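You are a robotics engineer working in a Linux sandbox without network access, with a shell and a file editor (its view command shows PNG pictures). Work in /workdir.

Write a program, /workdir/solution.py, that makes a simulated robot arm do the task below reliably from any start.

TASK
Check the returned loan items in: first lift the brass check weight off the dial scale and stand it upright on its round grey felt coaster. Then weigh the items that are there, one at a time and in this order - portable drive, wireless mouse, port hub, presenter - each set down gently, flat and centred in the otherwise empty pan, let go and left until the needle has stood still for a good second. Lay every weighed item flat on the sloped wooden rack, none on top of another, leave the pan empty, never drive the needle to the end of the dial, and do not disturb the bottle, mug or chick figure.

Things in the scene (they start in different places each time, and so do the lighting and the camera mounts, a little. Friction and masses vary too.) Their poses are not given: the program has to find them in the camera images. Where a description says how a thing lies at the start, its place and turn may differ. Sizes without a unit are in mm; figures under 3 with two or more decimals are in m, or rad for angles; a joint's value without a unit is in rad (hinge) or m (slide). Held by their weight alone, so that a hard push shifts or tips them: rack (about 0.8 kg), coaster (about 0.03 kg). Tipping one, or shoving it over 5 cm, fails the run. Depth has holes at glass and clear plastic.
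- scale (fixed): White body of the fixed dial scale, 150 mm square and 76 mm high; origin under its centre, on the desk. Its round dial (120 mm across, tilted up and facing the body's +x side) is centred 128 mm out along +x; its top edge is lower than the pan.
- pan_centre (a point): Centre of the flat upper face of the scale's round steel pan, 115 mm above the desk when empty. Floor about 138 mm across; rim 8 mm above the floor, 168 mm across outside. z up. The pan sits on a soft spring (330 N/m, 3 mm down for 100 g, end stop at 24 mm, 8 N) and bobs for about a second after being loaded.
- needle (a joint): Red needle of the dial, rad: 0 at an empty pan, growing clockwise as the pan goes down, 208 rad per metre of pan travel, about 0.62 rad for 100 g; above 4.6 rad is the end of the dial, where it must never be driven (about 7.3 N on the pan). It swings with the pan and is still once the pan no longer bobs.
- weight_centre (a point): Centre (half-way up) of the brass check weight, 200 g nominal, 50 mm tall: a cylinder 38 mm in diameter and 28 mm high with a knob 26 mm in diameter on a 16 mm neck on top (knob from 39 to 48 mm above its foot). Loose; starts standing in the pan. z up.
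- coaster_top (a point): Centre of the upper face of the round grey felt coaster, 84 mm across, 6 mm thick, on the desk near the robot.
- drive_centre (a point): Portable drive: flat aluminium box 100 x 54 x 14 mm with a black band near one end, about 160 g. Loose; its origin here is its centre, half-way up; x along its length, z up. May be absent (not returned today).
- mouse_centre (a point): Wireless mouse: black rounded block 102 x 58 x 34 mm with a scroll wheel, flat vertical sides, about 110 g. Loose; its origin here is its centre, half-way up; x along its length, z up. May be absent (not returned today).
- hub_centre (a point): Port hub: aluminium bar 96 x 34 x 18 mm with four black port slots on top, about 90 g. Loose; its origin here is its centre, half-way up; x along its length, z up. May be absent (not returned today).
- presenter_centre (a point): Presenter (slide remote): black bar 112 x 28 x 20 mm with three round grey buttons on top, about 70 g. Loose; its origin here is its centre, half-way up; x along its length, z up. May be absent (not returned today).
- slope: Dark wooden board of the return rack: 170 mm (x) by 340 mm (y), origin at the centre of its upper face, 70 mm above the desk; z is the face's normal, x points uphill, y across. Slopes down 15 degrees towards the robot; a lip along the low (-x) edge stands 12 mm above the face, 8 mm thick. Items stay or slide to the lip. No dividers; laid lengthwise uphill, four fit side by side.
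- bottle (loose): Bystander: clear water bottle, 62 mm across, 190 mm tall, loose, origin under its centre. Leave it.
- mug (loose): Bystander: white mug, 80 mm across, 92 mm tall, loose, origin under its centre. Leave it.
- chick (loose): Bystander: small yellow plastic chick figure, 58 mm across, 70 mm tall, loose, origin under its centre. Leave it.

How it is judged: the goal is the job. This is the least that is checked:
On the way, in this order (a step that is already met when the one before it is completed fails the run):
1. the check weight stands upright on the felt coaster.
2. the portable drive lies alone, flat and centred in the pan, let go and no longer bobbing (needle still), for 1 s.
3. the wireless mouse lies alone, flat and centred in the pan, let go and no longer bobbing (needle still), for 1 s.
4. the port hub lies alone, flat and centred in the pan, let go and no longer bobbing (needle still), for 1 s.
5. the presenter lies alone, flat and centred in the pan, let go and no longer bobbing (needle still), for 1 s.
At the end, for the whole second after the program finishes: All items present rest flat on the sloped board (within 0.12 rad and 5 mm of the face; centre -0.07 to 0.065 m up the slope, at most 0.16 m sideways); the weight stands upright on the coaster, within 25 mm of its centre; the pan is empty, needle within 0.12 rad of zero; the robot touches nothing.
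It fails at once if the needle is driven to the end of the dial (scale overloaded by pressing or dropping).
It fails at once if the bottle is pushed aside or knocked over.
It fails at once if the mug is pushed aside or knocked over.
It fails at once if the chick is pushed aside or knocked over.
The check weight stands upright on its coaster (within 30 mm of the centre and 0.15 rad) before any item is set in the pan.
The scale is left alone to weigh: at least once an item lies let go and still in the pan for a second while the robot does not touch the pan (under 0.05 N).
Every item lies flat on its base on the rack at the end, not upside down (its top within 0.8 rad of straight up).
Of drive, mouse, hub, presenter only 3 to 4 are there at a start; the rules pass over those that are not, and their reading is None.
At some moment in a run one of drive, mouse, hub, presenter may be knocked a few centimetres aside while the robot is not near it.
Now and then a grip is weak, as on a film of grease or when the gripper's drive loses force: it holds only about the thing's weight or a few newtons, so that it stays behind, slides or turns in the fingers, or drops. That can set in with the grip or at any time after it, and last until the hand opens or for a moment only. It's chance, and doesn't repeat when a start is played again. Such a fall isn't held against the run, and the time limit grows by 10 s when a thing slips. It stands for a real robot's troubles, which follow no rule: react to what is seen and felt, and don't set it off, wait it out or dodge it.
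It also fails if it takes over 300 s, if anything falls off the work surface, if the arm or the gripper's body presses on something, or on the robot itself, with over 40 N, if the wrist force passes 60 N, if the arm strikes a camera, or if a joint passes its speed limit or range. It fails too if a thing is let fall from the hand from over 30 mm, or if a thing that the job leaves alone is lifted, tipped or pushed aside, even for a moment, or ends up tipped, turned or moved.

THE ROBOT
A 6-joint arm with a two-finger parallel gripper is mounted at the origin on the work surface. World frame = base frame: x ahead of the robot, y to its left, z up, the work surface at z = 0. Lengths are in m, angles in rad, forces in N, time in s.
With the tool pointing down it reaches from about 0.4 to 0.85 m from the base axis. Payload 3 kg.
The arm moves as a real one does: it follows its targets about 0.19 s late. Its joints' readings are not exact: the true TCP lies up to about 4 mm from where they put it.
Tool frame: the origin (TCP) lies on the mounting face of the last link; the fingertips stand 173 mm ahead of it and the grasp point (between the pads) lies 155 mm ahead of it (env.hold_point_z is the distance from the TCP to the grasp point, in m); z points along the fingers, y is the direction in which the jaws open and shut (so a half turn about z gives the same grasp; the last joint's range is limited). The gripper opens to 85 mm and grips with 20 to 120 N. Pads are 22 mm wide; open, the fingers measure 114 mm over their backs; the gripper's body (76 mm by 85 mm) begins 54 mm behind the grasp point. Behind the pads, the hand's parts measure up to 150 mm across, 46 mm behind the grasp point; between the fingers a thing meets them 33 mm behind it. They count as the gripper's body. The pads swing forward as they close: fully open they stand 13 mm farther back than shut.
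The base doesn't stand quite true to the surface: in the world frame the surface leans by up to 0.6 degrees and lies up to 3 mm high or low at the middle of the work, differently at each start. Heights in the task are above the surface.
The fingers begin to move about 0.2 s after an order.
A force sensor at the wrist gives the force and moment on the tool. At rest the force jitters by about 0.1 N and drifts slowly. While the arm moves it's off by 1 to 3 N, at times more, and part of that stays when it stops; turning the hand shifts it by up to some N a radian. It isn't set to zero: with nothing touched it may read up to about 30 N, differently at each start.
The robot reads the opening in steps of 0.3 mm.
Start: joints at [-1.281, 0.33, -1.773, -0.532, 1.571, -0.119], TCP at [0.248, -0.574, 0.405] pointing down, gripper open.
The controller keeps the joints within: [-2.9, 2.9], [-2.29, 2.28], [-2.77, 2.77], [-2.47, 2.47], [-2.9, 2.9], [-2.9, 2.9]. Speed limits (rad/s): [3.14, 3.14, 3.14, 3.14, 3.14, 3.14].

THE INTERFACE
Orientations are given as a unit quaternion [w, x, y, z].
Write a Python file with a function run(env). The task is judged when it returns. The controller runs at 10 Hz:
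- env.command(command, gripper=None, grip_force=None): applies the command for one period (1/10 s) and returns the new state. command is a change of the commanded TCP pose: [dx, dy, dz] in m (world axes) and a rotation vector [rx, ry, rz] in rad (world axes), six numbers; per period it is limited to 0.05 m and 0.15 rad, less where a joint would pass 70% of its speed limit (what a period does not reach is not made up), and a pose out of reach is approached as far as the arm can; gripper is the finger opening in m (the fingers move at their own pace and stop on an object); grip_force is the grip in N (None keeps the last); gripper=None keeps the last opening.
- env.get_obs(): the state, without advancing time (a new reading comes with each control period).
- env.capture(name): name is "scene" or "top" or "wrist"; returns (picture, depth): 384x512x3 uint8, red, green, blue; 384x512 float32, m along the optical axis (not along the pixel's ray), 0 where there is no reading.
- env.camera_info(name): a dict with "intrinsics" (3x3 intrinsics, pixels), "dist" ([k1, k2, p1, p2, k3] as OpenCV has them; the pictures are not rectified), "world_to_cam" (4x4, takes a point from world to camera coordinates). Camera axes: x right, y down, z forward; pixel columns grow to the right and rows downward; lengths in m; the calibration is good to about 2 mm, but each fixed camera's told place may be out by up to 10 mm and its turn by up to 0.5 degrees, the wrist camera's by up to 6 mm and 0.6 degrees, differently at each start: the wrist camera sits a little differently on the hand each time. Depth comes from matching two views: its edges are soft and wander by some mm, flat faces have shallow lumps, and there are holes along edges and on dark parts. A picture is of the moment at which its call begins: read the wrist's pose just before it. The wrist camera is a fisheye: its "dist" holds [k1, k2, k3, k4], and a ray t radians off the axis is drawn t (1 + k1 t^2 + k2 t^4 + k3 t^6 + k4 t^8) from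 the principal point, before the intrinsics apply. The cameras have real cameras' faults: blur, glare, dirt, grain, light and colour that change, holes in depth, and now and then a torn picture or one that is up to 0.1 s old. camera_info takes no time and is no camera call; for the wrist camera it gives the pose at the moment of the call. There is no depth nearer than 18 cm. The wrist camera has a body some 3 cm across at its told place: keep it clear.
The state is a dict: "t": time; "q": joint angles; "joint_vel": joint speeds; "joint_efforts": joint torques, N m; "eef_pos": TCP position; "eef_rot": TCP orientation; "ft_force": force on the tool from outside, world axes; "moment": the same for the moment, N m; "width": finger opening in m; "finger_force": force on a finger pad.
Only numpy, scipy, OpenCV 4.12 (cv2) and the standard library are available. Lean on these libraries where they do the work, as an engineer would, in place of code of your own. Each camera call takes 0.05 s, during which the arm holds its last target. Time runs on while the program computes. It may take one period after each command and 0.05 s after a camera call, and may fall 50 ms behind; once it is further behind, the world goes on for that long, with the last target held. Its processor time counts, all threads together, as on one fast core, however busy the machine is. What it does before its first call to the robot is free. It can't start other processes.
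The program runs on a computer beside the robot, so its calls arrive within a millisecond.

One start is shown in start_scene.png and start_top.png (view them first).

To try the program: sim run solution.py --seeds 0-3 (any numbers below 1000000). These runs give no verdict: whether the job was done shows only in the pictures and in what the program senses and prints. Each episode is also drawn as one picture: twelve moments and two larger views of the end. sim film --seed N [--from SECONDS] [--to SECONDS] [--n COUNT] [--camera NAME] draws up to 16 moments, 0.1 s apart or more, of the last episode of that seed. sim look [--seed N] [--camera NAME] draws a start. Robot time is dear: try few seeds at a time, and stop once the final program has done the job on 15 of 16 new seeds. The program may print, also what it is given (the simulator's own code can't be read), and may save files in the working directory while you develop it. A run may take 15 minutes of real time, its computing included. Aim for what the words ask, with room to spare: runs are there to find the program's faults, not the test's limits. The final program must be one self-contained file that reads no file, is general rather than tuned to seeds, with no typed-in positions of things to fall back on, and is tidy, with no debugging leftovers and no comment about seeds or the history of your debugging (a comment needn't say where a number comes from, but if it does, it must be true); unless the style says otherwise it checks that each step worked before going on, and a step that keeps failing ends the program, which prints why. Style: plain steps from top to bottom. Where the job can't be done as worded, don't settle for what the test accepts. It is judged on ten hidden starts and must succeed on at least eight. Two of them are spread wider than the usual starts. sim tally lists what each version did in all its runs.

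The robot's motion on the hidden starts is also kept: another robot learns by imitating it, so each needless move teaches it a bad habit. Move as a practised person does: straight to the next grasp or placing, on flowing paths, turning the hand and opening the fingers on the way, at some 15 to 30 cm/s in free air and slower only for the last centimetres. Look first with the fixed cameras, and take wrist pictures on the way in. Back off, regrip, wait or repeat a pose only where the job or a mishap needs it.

View /workdir/start_scene.png

View /workdir/start_top.png

```bash
cd /workdir; ls -la; sim --help; sim run --help; sim look --help; sim film --help; nproc; python3 -c "import cv2,scipy,numpy;print(cv2.__version__,scipy.__version__,numpy.__version__)"; python3 -c "import matplotlib"
```

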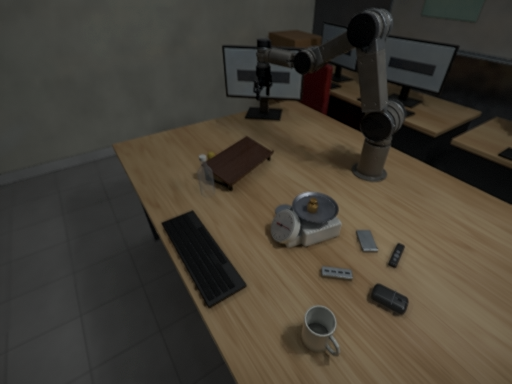

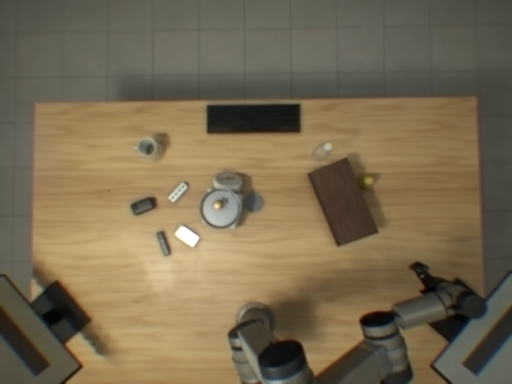

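```text
total 400
drwxr-xr-x  3 agent agent   4096 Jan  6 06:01 .
drwxr-xr-x 23 root  root    4096 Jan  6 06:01 ..
drwxr-xr-x  2 agent agent   4096 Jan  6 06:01 pics
-rw-r--r--  1 agent agent 207535 Jan  1  1970 start_scene.png
-rw-r--r--  1 agent agent 188057 Jan  1  1970 start_top.png
usage: sim [-h] {run,look,film,tally} ...

positional arguments:
  {run,look,film,tally}

options:
  -h, --help            show this help message and exit
usage: sim run [-h] [--seeds SEEDS] [--film] program

positional arguments:
  program

options:
  -h, --help     show this help message and exit
  --seeds SEEDS
  --film
usage: sim look [-h] [--seed SEED] [--camera CAMERA]

options:
  -h, --help       show this help message and exit
  --seed SEED
  --camera CAMERA
usage: sim film [-h] [--seed SEED] [--from START] [--to STOP] [--n N]
                [--camera CAMERA]

options:
  -h, --help       show this help message and exit
  --seed SEED
  --from START
  --to STOP
  --n N
  --camera CAMERA
4
4.12.0 1.16.1 2.3.5
Traceback (most recent call last):
  File "<string>", line 1, in <module>
    import matplotlib
ModuleNotFoundError: No module named 'matplotlib'
```

```bash
cd /workdir; mkdir -p data; cat > probe0.py <<'E'
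import numpy as np, pickle, os, time
def run(env):
    d={'obs':env.get_obs(),'hz':env.hold_point_z}
    for c in ('top','scene','wrist'):
        d[c]=[env.capture(c) for _ in range(3)]
        d[c+'_info']=env.camera_info(c)
    n=len(os.listdir('data'))
    pickle.dump(d,open('data/s_%d.pkl'%time.time_ns(),'wb'))
    print(d['obs'],d['hz'])
    for c in ('top','scene','wrist'): print(d[c+'_info'])
    print([a for a in dir(env) if not a.startswith('_')])
E
time sim run probe0.py --seeds 0; ls -la data pics; sim look --seed 1; sim tally
```

```text
seed 0: ran (1.75 s)
  peaks (forces smoothed over 0.04 s; joint_speed as a share of its limit): {'wrist_N': 0.02, 'joint_speed': 0.0}
  printed:
    {'t': 0.0, 'q': array([-1.28096623,  0.33038148, -1.77327157, -0.53166902,  1.57080097,
           -0.11901436]), 'joint_vel': array([ 0.00161466, -0.00096516, -0.00346765, -0.00161562, -0.00277013,
           -0.00015685]), 'joint_efforts': array([-8.86342600e-02, -4.93445955e+01,  2.30832717e+01, -5.64755859e+00,
           -5.44254466e-03,  1.69999322e-03]), 'eef_pos': array([ 0.24844213, -0.57346411,  0.40413494]), 'eef_rot': array([-3.84343595e-04,  8.35927267e-01, -5.48839915e-01, -4.52711105e-04]), 'ft_force': array([  6.94817841,  13.48997756, -22.60436033]), 'moment': array([ 0.43604098, -0.02373314,  0.12052083]), 'finger_force': 0.0, 'width': 0.08539799999999999} 0.1547
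    {'intrinsics': array([[279.75466667,   0.        , 256.57733333],
           [  0.        , 279.584     , 195.42533333],
           [  0.        ,   0.        ,   1.        ]]), 'dist': array([0., 0., 0., 0., 0.]), 'world_to_cam': array([[-0.01019586, -0.99994104, -0.00373771, -0.02566639],
           [-0.99725689,  0.0104424 , -0.07327796,  0.58235792],
           [ 0.07331267,  0.00298033, -0.99730455,  1.20798413],
           [ 0.        ,  0.        ,  0.        ,  1.        ]])}
    {'intrinsics': array([[277.776     ,   0.        , 269.65466667],
           [  0.        , 277.776     , 194.47066667],
           [  0.        ,   0.        ,   1.        ]]), 'dist': array([0., 0., 0., 0., 0.]), 'world_to_cam': array([[-0.79924425,  0.6008263 ,  0.01471022,  0.45244565],
           [ 0.38569344,  0.53152922, -0.75413345, -0.12961473],
           [-0.46092213, -0.59706318, -0.65655643,  1.4016869 ],
           [ 0.        ,  0.        ,  0.        ,  1.        ]])}
    {'intrinsics': array([[198.0064,   0.    , 255.2248],
           [  0.    , 198.0544, 189.7336],
           [  0.    ,   0.    ,   1.    ]]), 'dist': array([-0.02238,  0.00092, -0.00021, -0.00045]), 'world_to_cam': array([[-9.17617126e-01, -3.97465401e-01,  2.55393868e-04,
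             3.21813077e-03],
           [-3.76652763e-01,  8.69772419e-01,  3.18792465e-01,
             5.49398267e-01],
           [-1.26931109e-01,  2.92433230e-01, -9.47824509e-01,
             5.77342409e-01],
           [ 0.00000000e+00,  0.00000000e+00,  0.00000000e+00,
             1.00000000e+00]])}
    ['MotionError', 'camera_info', 'capture', 'command', 'get_obs', 'hold_point_z']
1 run
data:
total 12108
drwxr-xr-x 2 agent agent     4096 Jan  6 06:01 .
drwxr-xr-x 4 agent agent     4096 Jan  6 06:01 ..
-rw-r--r-- 1 agent agent 12389092 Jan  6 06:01 s_1799215315180462215.pkl

pics:
total 8
drwxr-xr-x 2 agent agent 4096 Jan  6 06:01 .
drwxr-xr-x 4 agent agent 4096 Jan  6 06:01 ..
picture: /workdir/pics/look_1.png
version 1, probe0.py: 1 runs, on seeds 0; peak wrist force 0 N, highest fall 0 mm, largest shift of a thing to be left alone 0 mm
The program as it stands hasn't run.

real	0m6.611s
user	0m0.025s
sys	0m0.008s
```

View /workdir/pics/look_1.png

```bash
cd /workdir; cat > v0.py <<'E'
import pickle,glob,cv2,numpy as np
d=pickle.load(open(sorted(glob.glob('data/s_*'))[0],'rb'))
rows=[]
for c in ('top','scene','wrist'):
    im,dp=d[c][0]
    dv=cv2.applyColorMap(np.clip((dp-dp[dp>0].min())/(np.percentile(dp[dp>0],70)-dp[dp>0].min())*255,0,255).astype(np.uint8),cv2.COLORMAP_TURBO); dv[dp==0]=0
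    rows.append(np.hstack([im[...,::-1],dv]))
cv2.imwrite('pics/v.png',cv2.resize(np.vstack(rows),None,fx=1.4,fy=1.4))
E
python3 v0.py
```

View /workdir/pics/v.png

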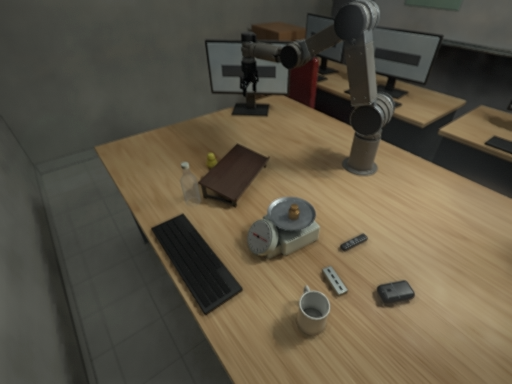

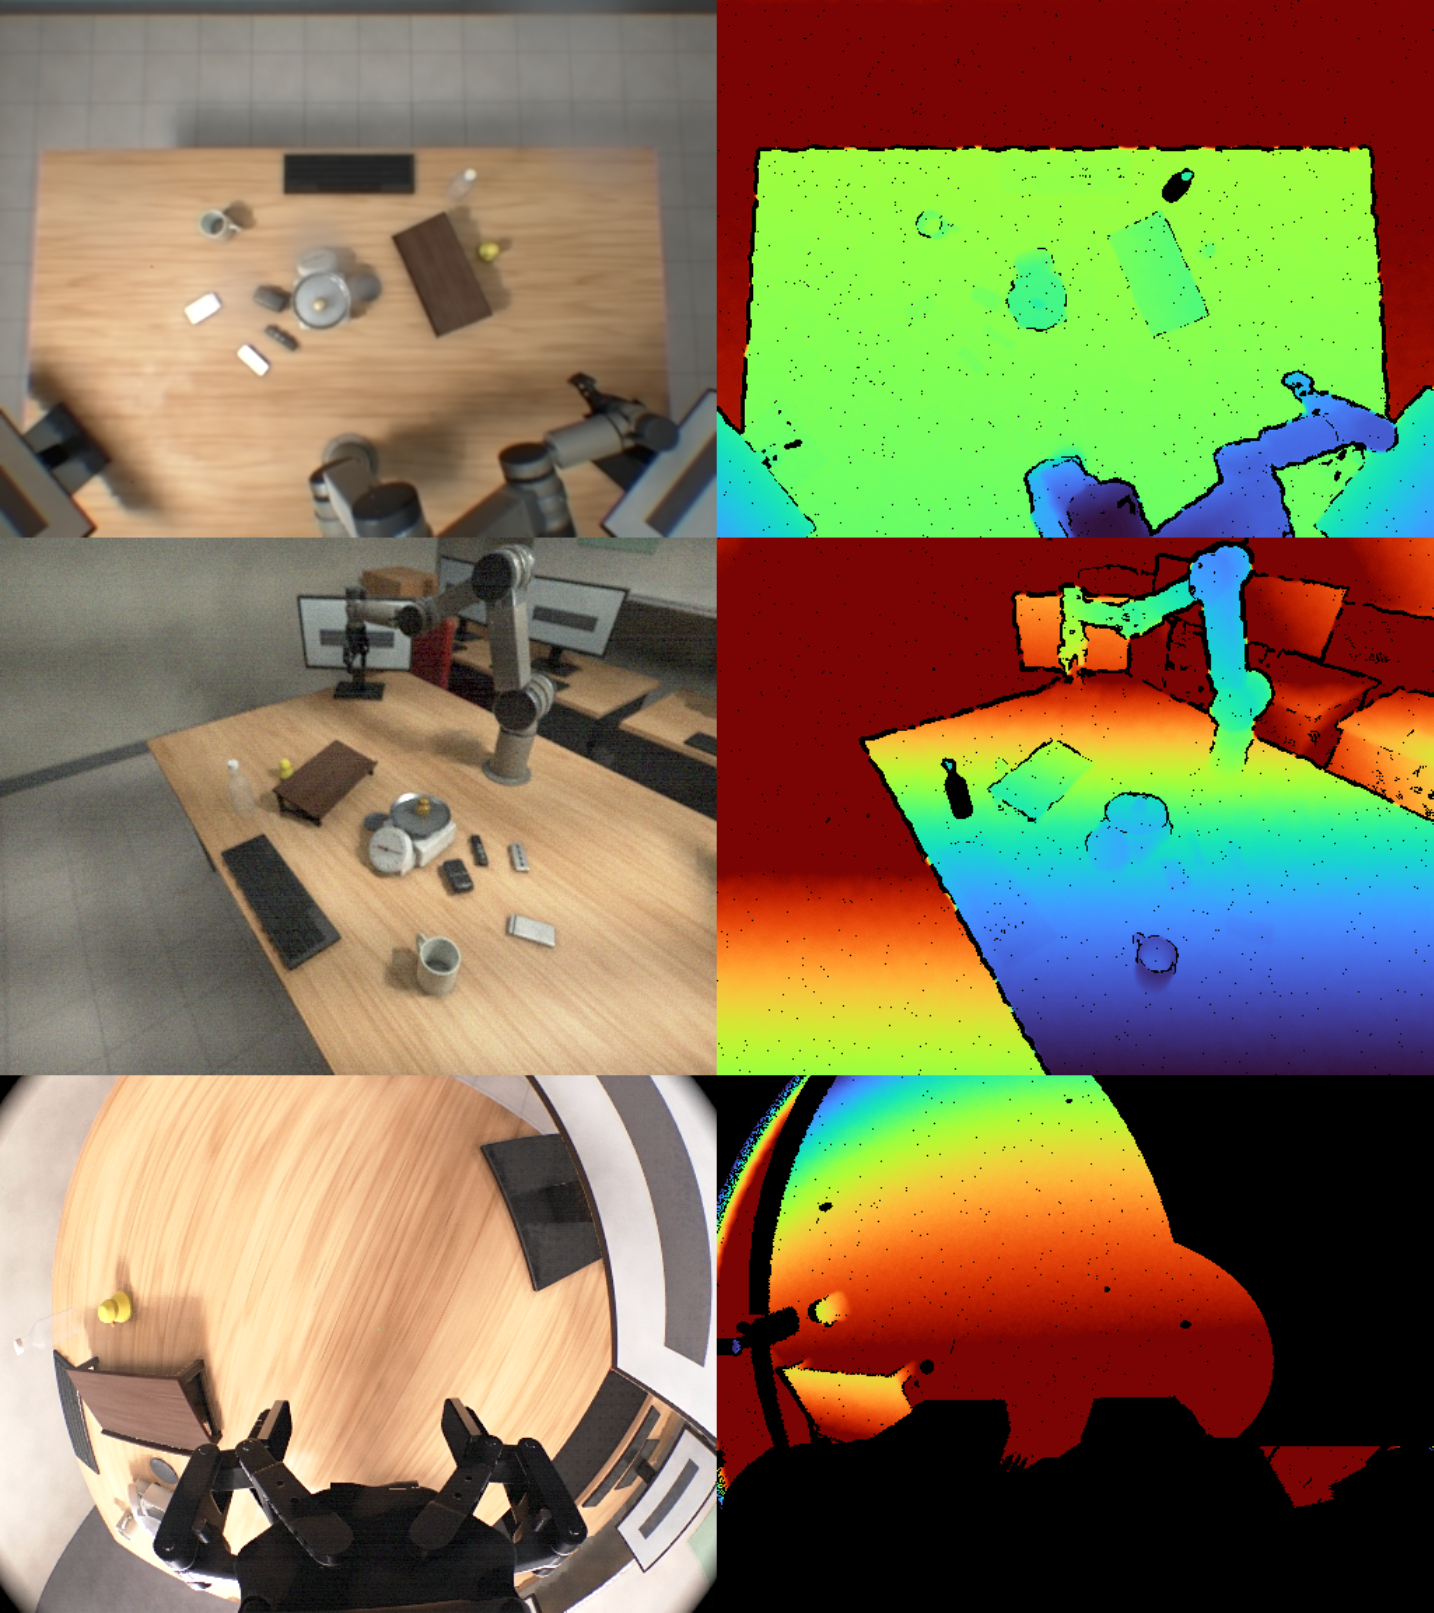

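```bash
cd /workdir; cat > probe0.py <<'E'
import numpy as np, pickle, os, time
def run(env):
    d={'obs':env.get_obs(),'hz':env.hold_point_z}
    for c in ('top','scene','wrist'):
        d[c]=[env.capture(c) for _ in range(3 if c!='wrist' else 1)]
        d[c+'_info']=env.camera_info(c)
    pickle.dump(d,open('data/s_%d.pkl'%time.time_ns(),'wb'))
E
for s in 1 2 3 4 5 6 7 8 9 10 11; do sim run probe0.py --seeds $s | head -1; done
i=0; for f in $(ls data/s_*); do mv $f data/start$i.pkl; i=$((i+1)); done
cat > v1.py <<'E'
import pickle,glob,cv2,numpy as np
from scipy.interpolate import griddata
def cloud(dp,info):
    K=info['intrinsics'];T=np.linalg.inv(info['world_to_cam'])
    v,u=np.mgrid[:384,:512]
    P=np.stack([(u-K[0,2])/K[0,0]*dp,(v-K[1,2])/K[1,1]*dp,dp],-1)
    return P@T[:3,:3].T+T[:3,3]
for half in range(2):
  rows=[]
  for s in range(6*half,6*half+6):
    d=pickle.load(open(f'data/start{s}.pkl','rb'))
    im,dp=d['top'][0]
    P=cloud(dp,d['top_info'])
    m=(dp>0)&(abs(P[...,2])<0.02)&(P[...,0]>.2)&(P[...,0]<.9)&(abs(P[...,1])<.6)
    for it in range(4):
        A=np.c_[P[m][:,:2],np.ones(m.sum())];c=np.linalg.lstsq(A,P[m][:,2],rcond=None)[0]
        h=P[...,2]-P[...,:2]@c[:2]-c[2]; m&=abs(h)<0.006
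    print(s,c,h[m].std(),d['top_info']['dist'],np.linalg.inv(d['top_info']['world_to_cam'])[:3,3])
    hv=cv2.applyColorMap(np.clip((h+.01)/.05*255,0,255).astype(np.uint8),cv2.COLORMAP_TURBO);hv[dp==0]=0
    sl=np.s_[110:290,100:420]
    rows.append(np.hstack([im[...,::-1][sl],hv[sl],d['scene'][0][0][...,::-1][140:320,130:450]]))
  cv2.imwrite(f'pics/v{half}.png',cv2.resize(np.vstack(rows),None,fx=1.7,fy=1.7,interpolation=cv2.INTER_CUBIC))
E
python3 v1.py
```

View /workdir/pics/v0.png

View /workdir/pics/v1.png

```text
seed 1: ran (1.65 s)
seed 2: ran (1.65 s)
seed 3: ran (1.65 s)
seed 4: ran (1.65 s)
seed 5: ran (1.65 s)
seed 6: ran (1.65 s)
seed 7: ran (1.65 s)
seed 8: ran (1.65 s)
seed 9: ran (1.77 s, 0.12 s of it while the program computed)
seed 10: ran (1.9 s, 0.25 s of it while the program computed)
seed 11: ran (1.65 s)
0 [-0.00166106  0.00734007  0.00672618] 0.0026053864858660352 [0. 0. 0. 0. 0.] [ 0.49193822 -0.03534628  1.24730614]
1 [-0.00984238  0.00713492  0.00110275] 0.002593705976694709 [0. 0. 0. 0. 0.] [ 0.47973034 -0.01562885  1.26319455]
2 [0.00530776 0.00828754 0.00539522] 0.0026608372972739985 [0. 0. 0. 0. 0.] [ 0.4819681  -0.01010403  1.27170236]
3 [ 0.00943619 -0.00242466 -0.00796037] 0.002583276322633684 [0. 0. 0. 0. 0.] [ 0.48415645 -0.02148622  1.26930612]
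4 [-0.00901406 -0.00111913  0.00684427] 0.002593291925309061 [0. 0. 0. 0. 0.] [ 0.47858637 -0.0277708   1.26774822]
5 [ 0.00019871  0.00917962 -0.00150072] 0.002552682133609465 [0. 0. 0. 0. 0.] [ 0.48153071 -0.01654751  1.25227803]
6 [-0.00561633 -0.00480753  0.00564026] 0.0025925341311829903 [0. 0. 0. 0. 0.] [ 0.51567662 -0.03297431  1.26109974]
7 [ 0.01084017  0.00691665 -0.00384995] 0.002592948687593278 [0. 0. 0. 0. 0.] [ 0.45921298 -0.03799737  1.24843781]
8 [-0.0039652  -0.00102617  0.00556607] 0.0025912476985319875 [0. 0. 0. 0. 0.] [ 0.50760254 -0.01002135  1.2617487 ]
9 [-0.00494308 -0.00409914  0.00423029] 0.0026314792437641403 [0. 0. 0. 0. 0.] [ 0.49277781 -0.01155715  1.26897809]
10 [-0.00835211  0.01028724  0.00482193] 0.002592250957545543 [0. 0. 0. 0. 0.] [ 0.51712316 -0.03456409  1.27550882]
11 [-0.00124114 -0.00387369  0.00245825] 0.0026052480610298835 [0. 0. 0. 0. 0.] [ 0.47118018 -0.02167438  1.27172051]
```

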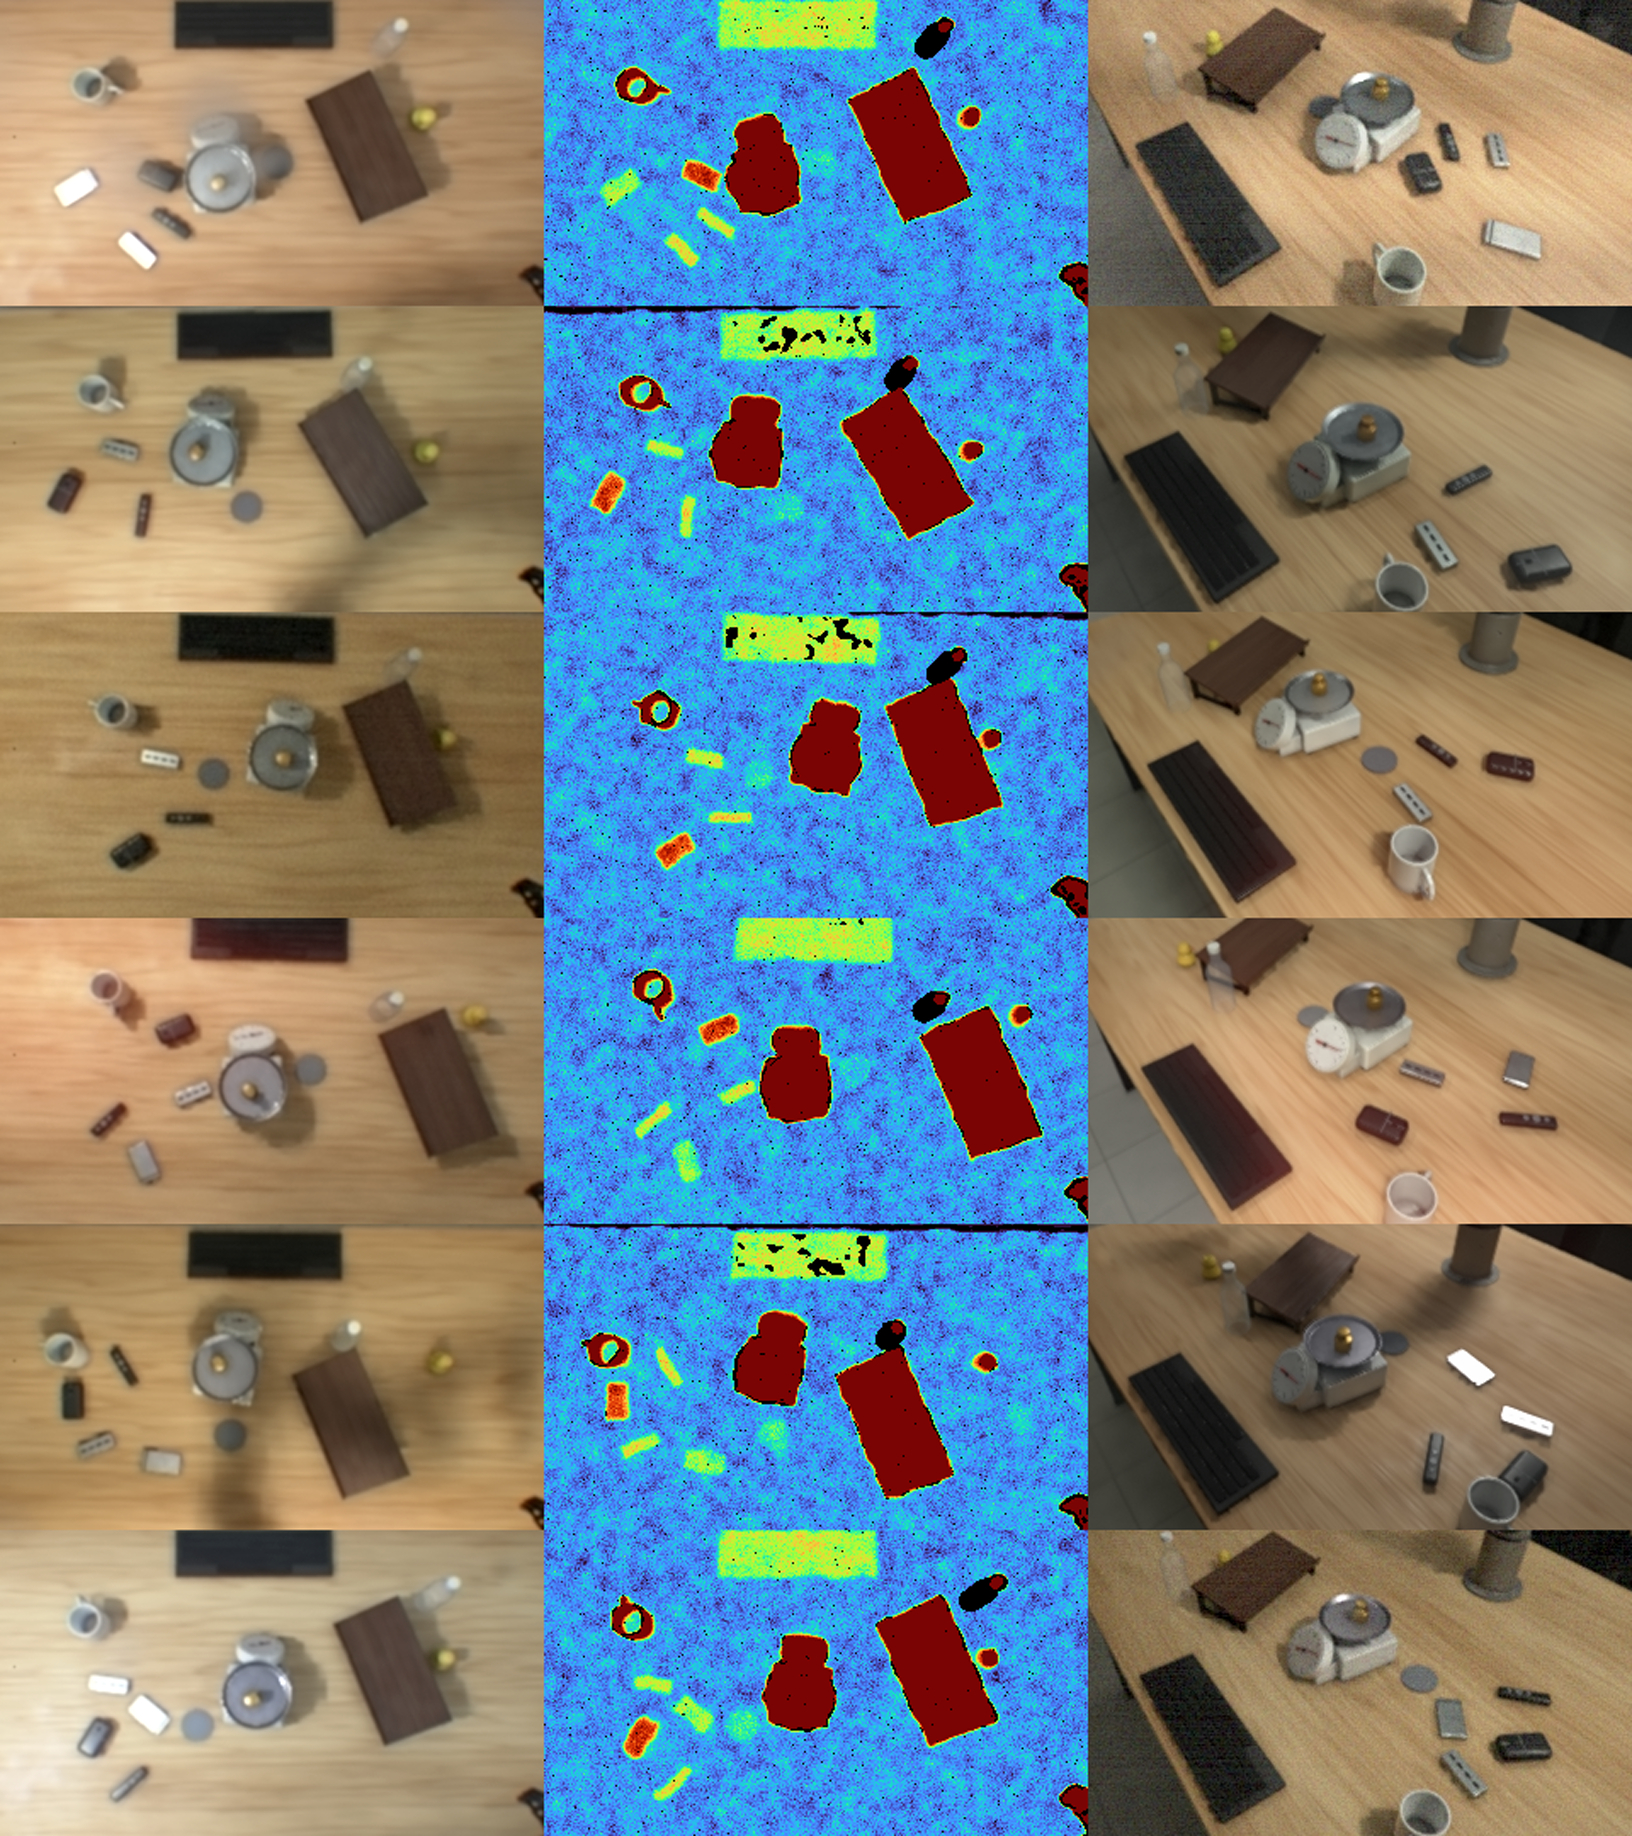

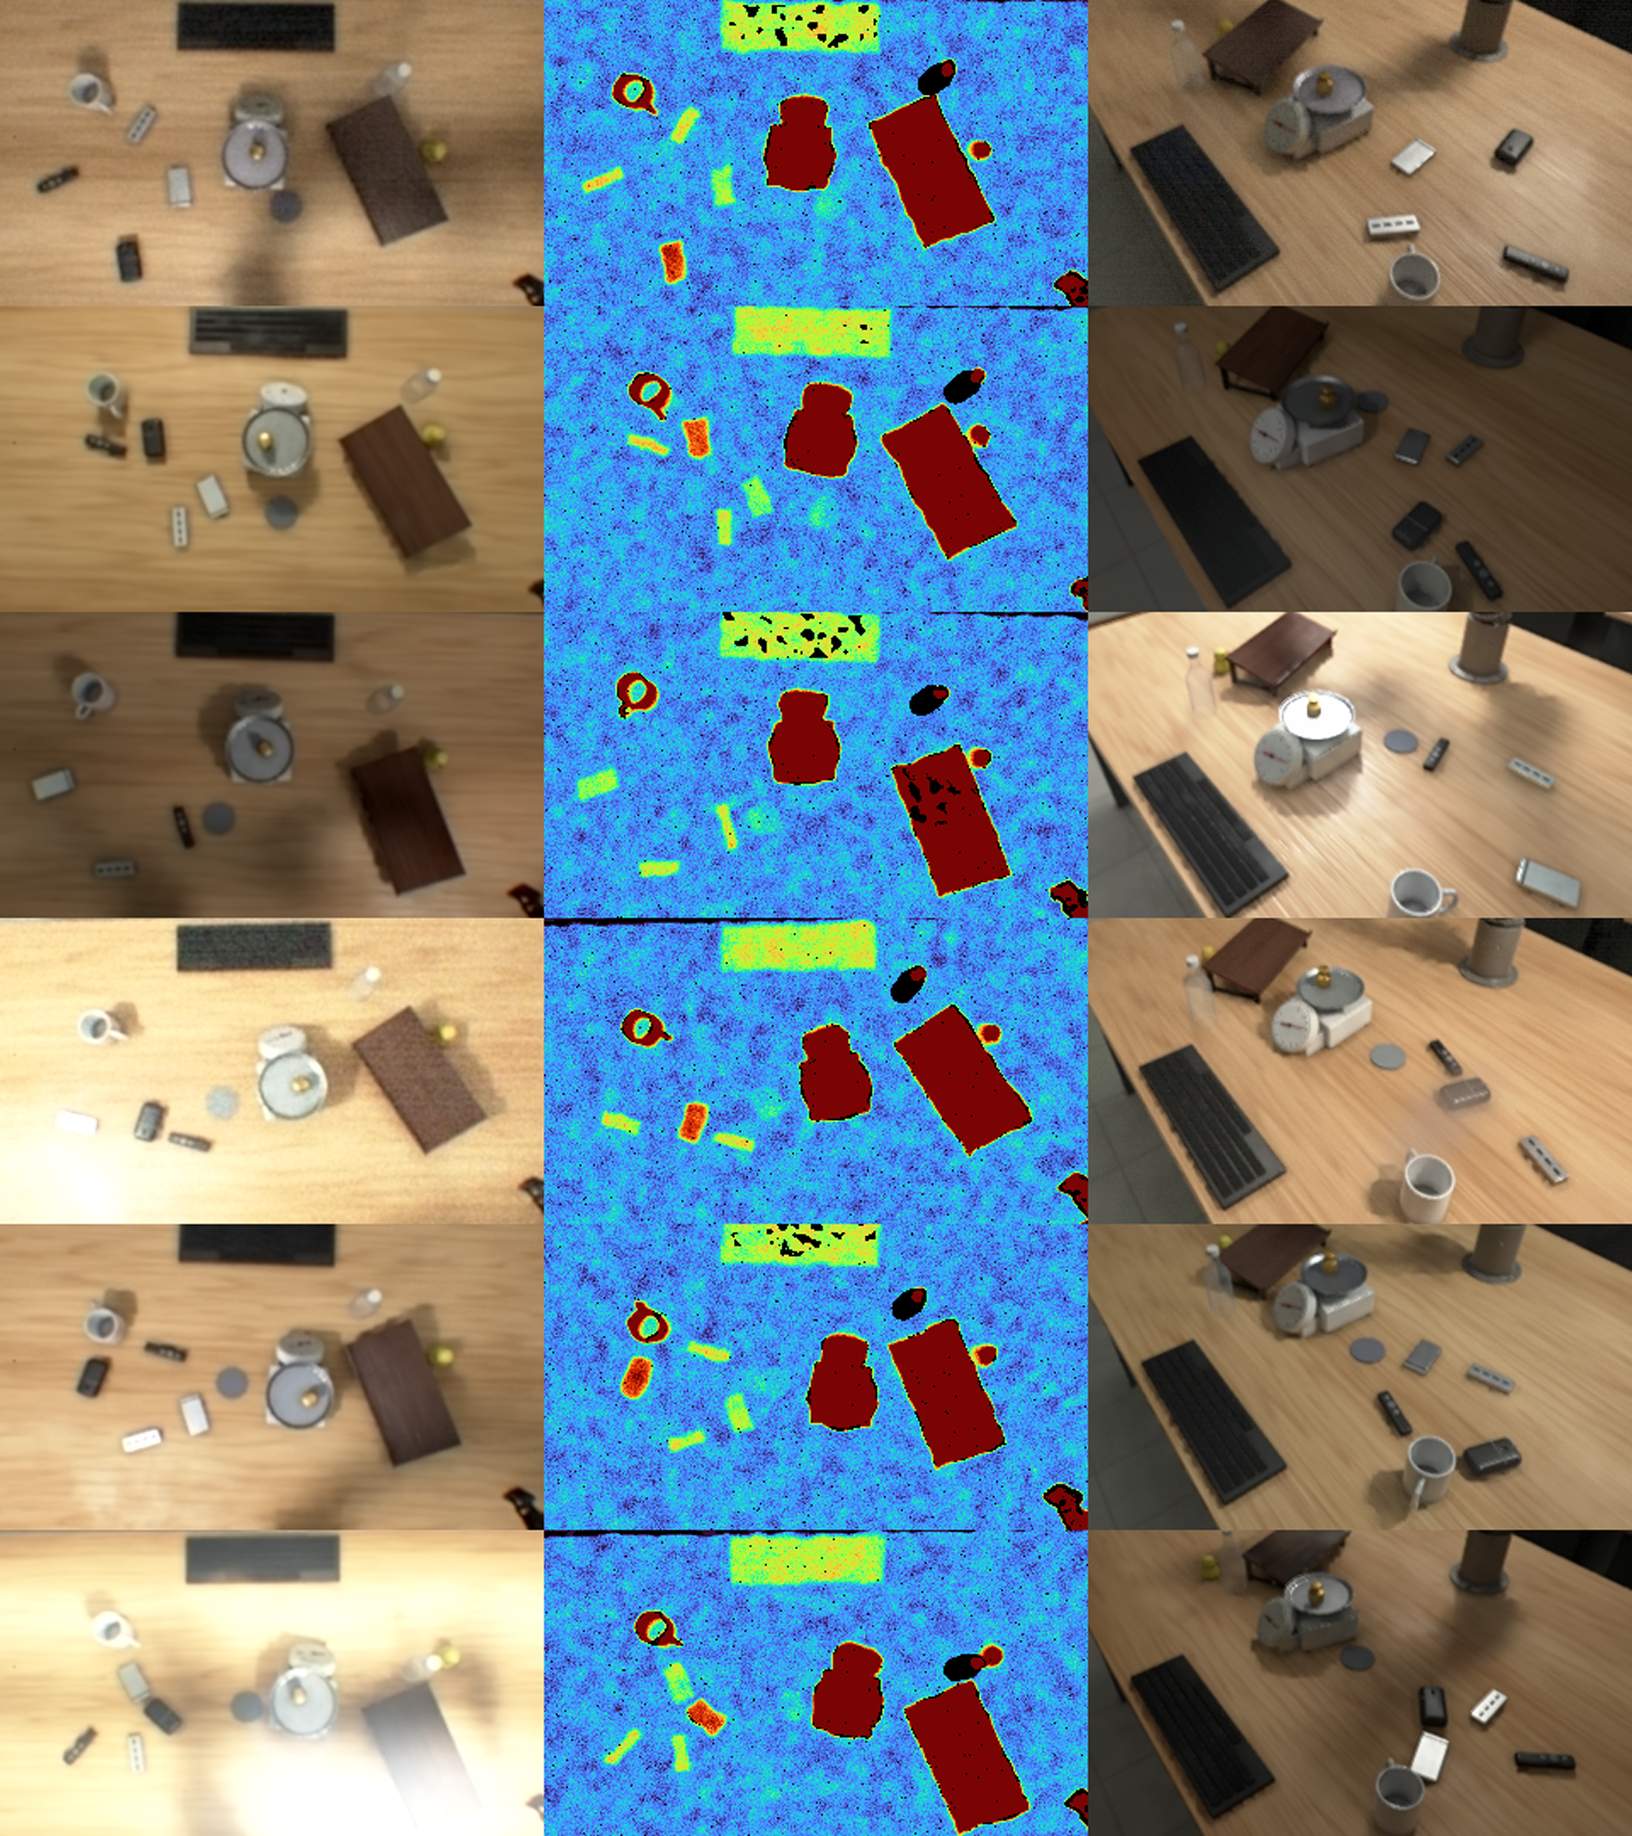

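```bash
cd /workdir; cat > v2.py <<'E'
import pickle,glob,cv2,numpy as np
from scipy.spatial.transform import Rotation as R
np.set_printoptions(precision=4,suppress=True,linewidth=160)
ims=[]
for s in range(12):
    d=pickle.load(open(f'data/start{s}.pkl','rb'))
    o=d['obs'];T=np.eye(4);T[:3,:3]=R.from_quat(o['eef_rot'],scalar_first=True).as_matrix();T[:3,3]=o['eef_pos']
    C=np.linalg.inv(T)@np.linalg.inv(d['wrist_info']['world_to_cam'])
    K=d['wrist_info']['intrinsics']
    print(s,C[:3,3],R.from_matrix(C[:3,:3]).as_euler('xyz',degrees=True),K[0,0],K[1,1],K[:2,2],d['wrist_info']['dist'],o['eef_pos'],o['width'])
    ims.append(cv2.resize(d['wrist'][0][0][200:384,100:420,::-1],None,fx=1.8,fy=1.8,interpolation=cv2.INTER_CUBIC))
print(C, np.linalg.inv(d['scene_info']['world_to_cam'])[:3,3])
cv2.imwrite('pics/v.png',np.vstack([np.hstack(ims[i*3:i*3+3]) for i in range(4)]))
# frame-to-frame depth noise
a,b=d['top'][0][1],d['top'][1][1];m=(a>0)&(b>0)&(a<1.3)&(a>1.2);print('frame diff',np.std((a-b)[m])/1.414, np.std((cv2.blur(np.where(m,a-b,0),(7,7)))[m])/1.414)
E
python3 v2.py
```

View /workdir/pics/v.png

```text
0 [ 0.0799 -0.0033  0.032 ] [-18.5224   0.023   90.0053] 198.00639999999999 198.0544 [255.2248 189.7336] [-0.0224  0.0009 -0.0002 -0.0004] [ 0.2484 -0.5735  0.4041] 0.08539799999999999
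1 [ 0.0799 -0.0033  0.032 ] [-18.5219   0.0231  90.0046] 198.00639999999999 198.0544 [255.2248 189.7336] [-0.0224  0.0009 -0.0002 -0.0004] [ 0.2483 -0.5735  0.4041] 0.08539799999999999
2 [ 0.0799 -0.0033  0.032 ] [-18.5217   0.0227  90.0048] 198.00639999999999 198.0544 [255.2248 189.7336] [-0.0224  0.0009 -0.0002 -0.0004] [ 0.2485 -0.5734  0.4041] 0.08539799999999999
3 [ 0.0799 -0.0033  0.032 ] [-18.5216   0.0237  90.005 ] 198.00639999999999 198.0544 [255.2248 189.7336] [-0.0224  0.0009 -0.0002 -0.0004] [ 0.2485 -0.5734  0.4041] 0.08539799999999999
4 [ 0.0799 -0.0033  0.032 ] [-18.5214   0.0233  90.0049] 198.00639999999999 198.0544 [255.2248 189.7336] [-0.0224  0.0009 -0.0002 -0.0004] [ 0.2483 -0.5735  0.4041] 0.08539799999999999
5 [ 0.0799 -0.0032  0.032 ] [-18.5226   0.0232  90.0055] 198.00639999999999 198.0544 [255.2248 189.7336] [-0.0224  0.0009 -0.0002 -0.0004] [ 0.2485 -0.5735  0.4041] 0.08539799999999999
6 [ 0.0799 -0.0033  0.032 ] [-18.5222   0.0226  90.004 ] 198.00639999999999 198.0544 [255.2248 189.7336] [-0.0224  0.0009 -0.0002 -0.0004] [ 0.2483 -0.5735  0.4041] 0.08539799999999999
7 [ 0.0799 -0.0033  0.032 ] [-18.5223   0.0232  90.0049] 198.00639999999999 198.0544 [255.2248 189.7336] [-0.0224  0.0009 -0.0002 -0.0004] [ 0.2485 -0.5734  0.4041] 0.08539799999999999
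8 [ 0.0799 -0.0033  0.032 ] [-18.521    0.0236  90.0043] 198.00639999999999 198.0544 [255.2248 189.7336] [-0.0224  0.0009 -0.0002 -0.0004] [ 0.2484 -0.5735  0.4041] 0.08539799999999999
9 [ 0.0798 -0.0033  0.0319] [-18.522    0.0226  90.0051] 198.00639999999999 198.0544 [255.2248 189.7336] [-0.0224  0.0009 -0.0002 -0.0004] [ 0.2483 -0.5735  0.4041] 0.08539799999999999
10 [ 0.0799 -0.0033  0.0319] [-18.521    0.0234  90.0051] 198.00639999999999 198.0544 [255.2248 189.7336] [-0.0224  0.0009 -0.0002 -0.0004] [ 0.2484 -0.5735  0.4041] 0.08539799999999999
11 [ 0.0799 -0.0033  0.032 ] [-18.5222   0.0233  90.0048] 198.00639999999999 198.0544 [255.2248 189.7336] [-0.0224  0.0009 -0.0002 -0.0004] [ 0.2484 -0.5735  0.4041] 0.08539799999999999
[[-0.0001 -0.9482 -0.3177  0.0799]
 [ 1.     -0.0002  0.0004 -0.0033]
 [-0.0004 -0.3177  0.9482  0.032 ]
 [ 0.      0.      0.      1.    ]] [1.0485 0.6586 0.7886]
frame diff 0.0028719306 0.0009321465
```

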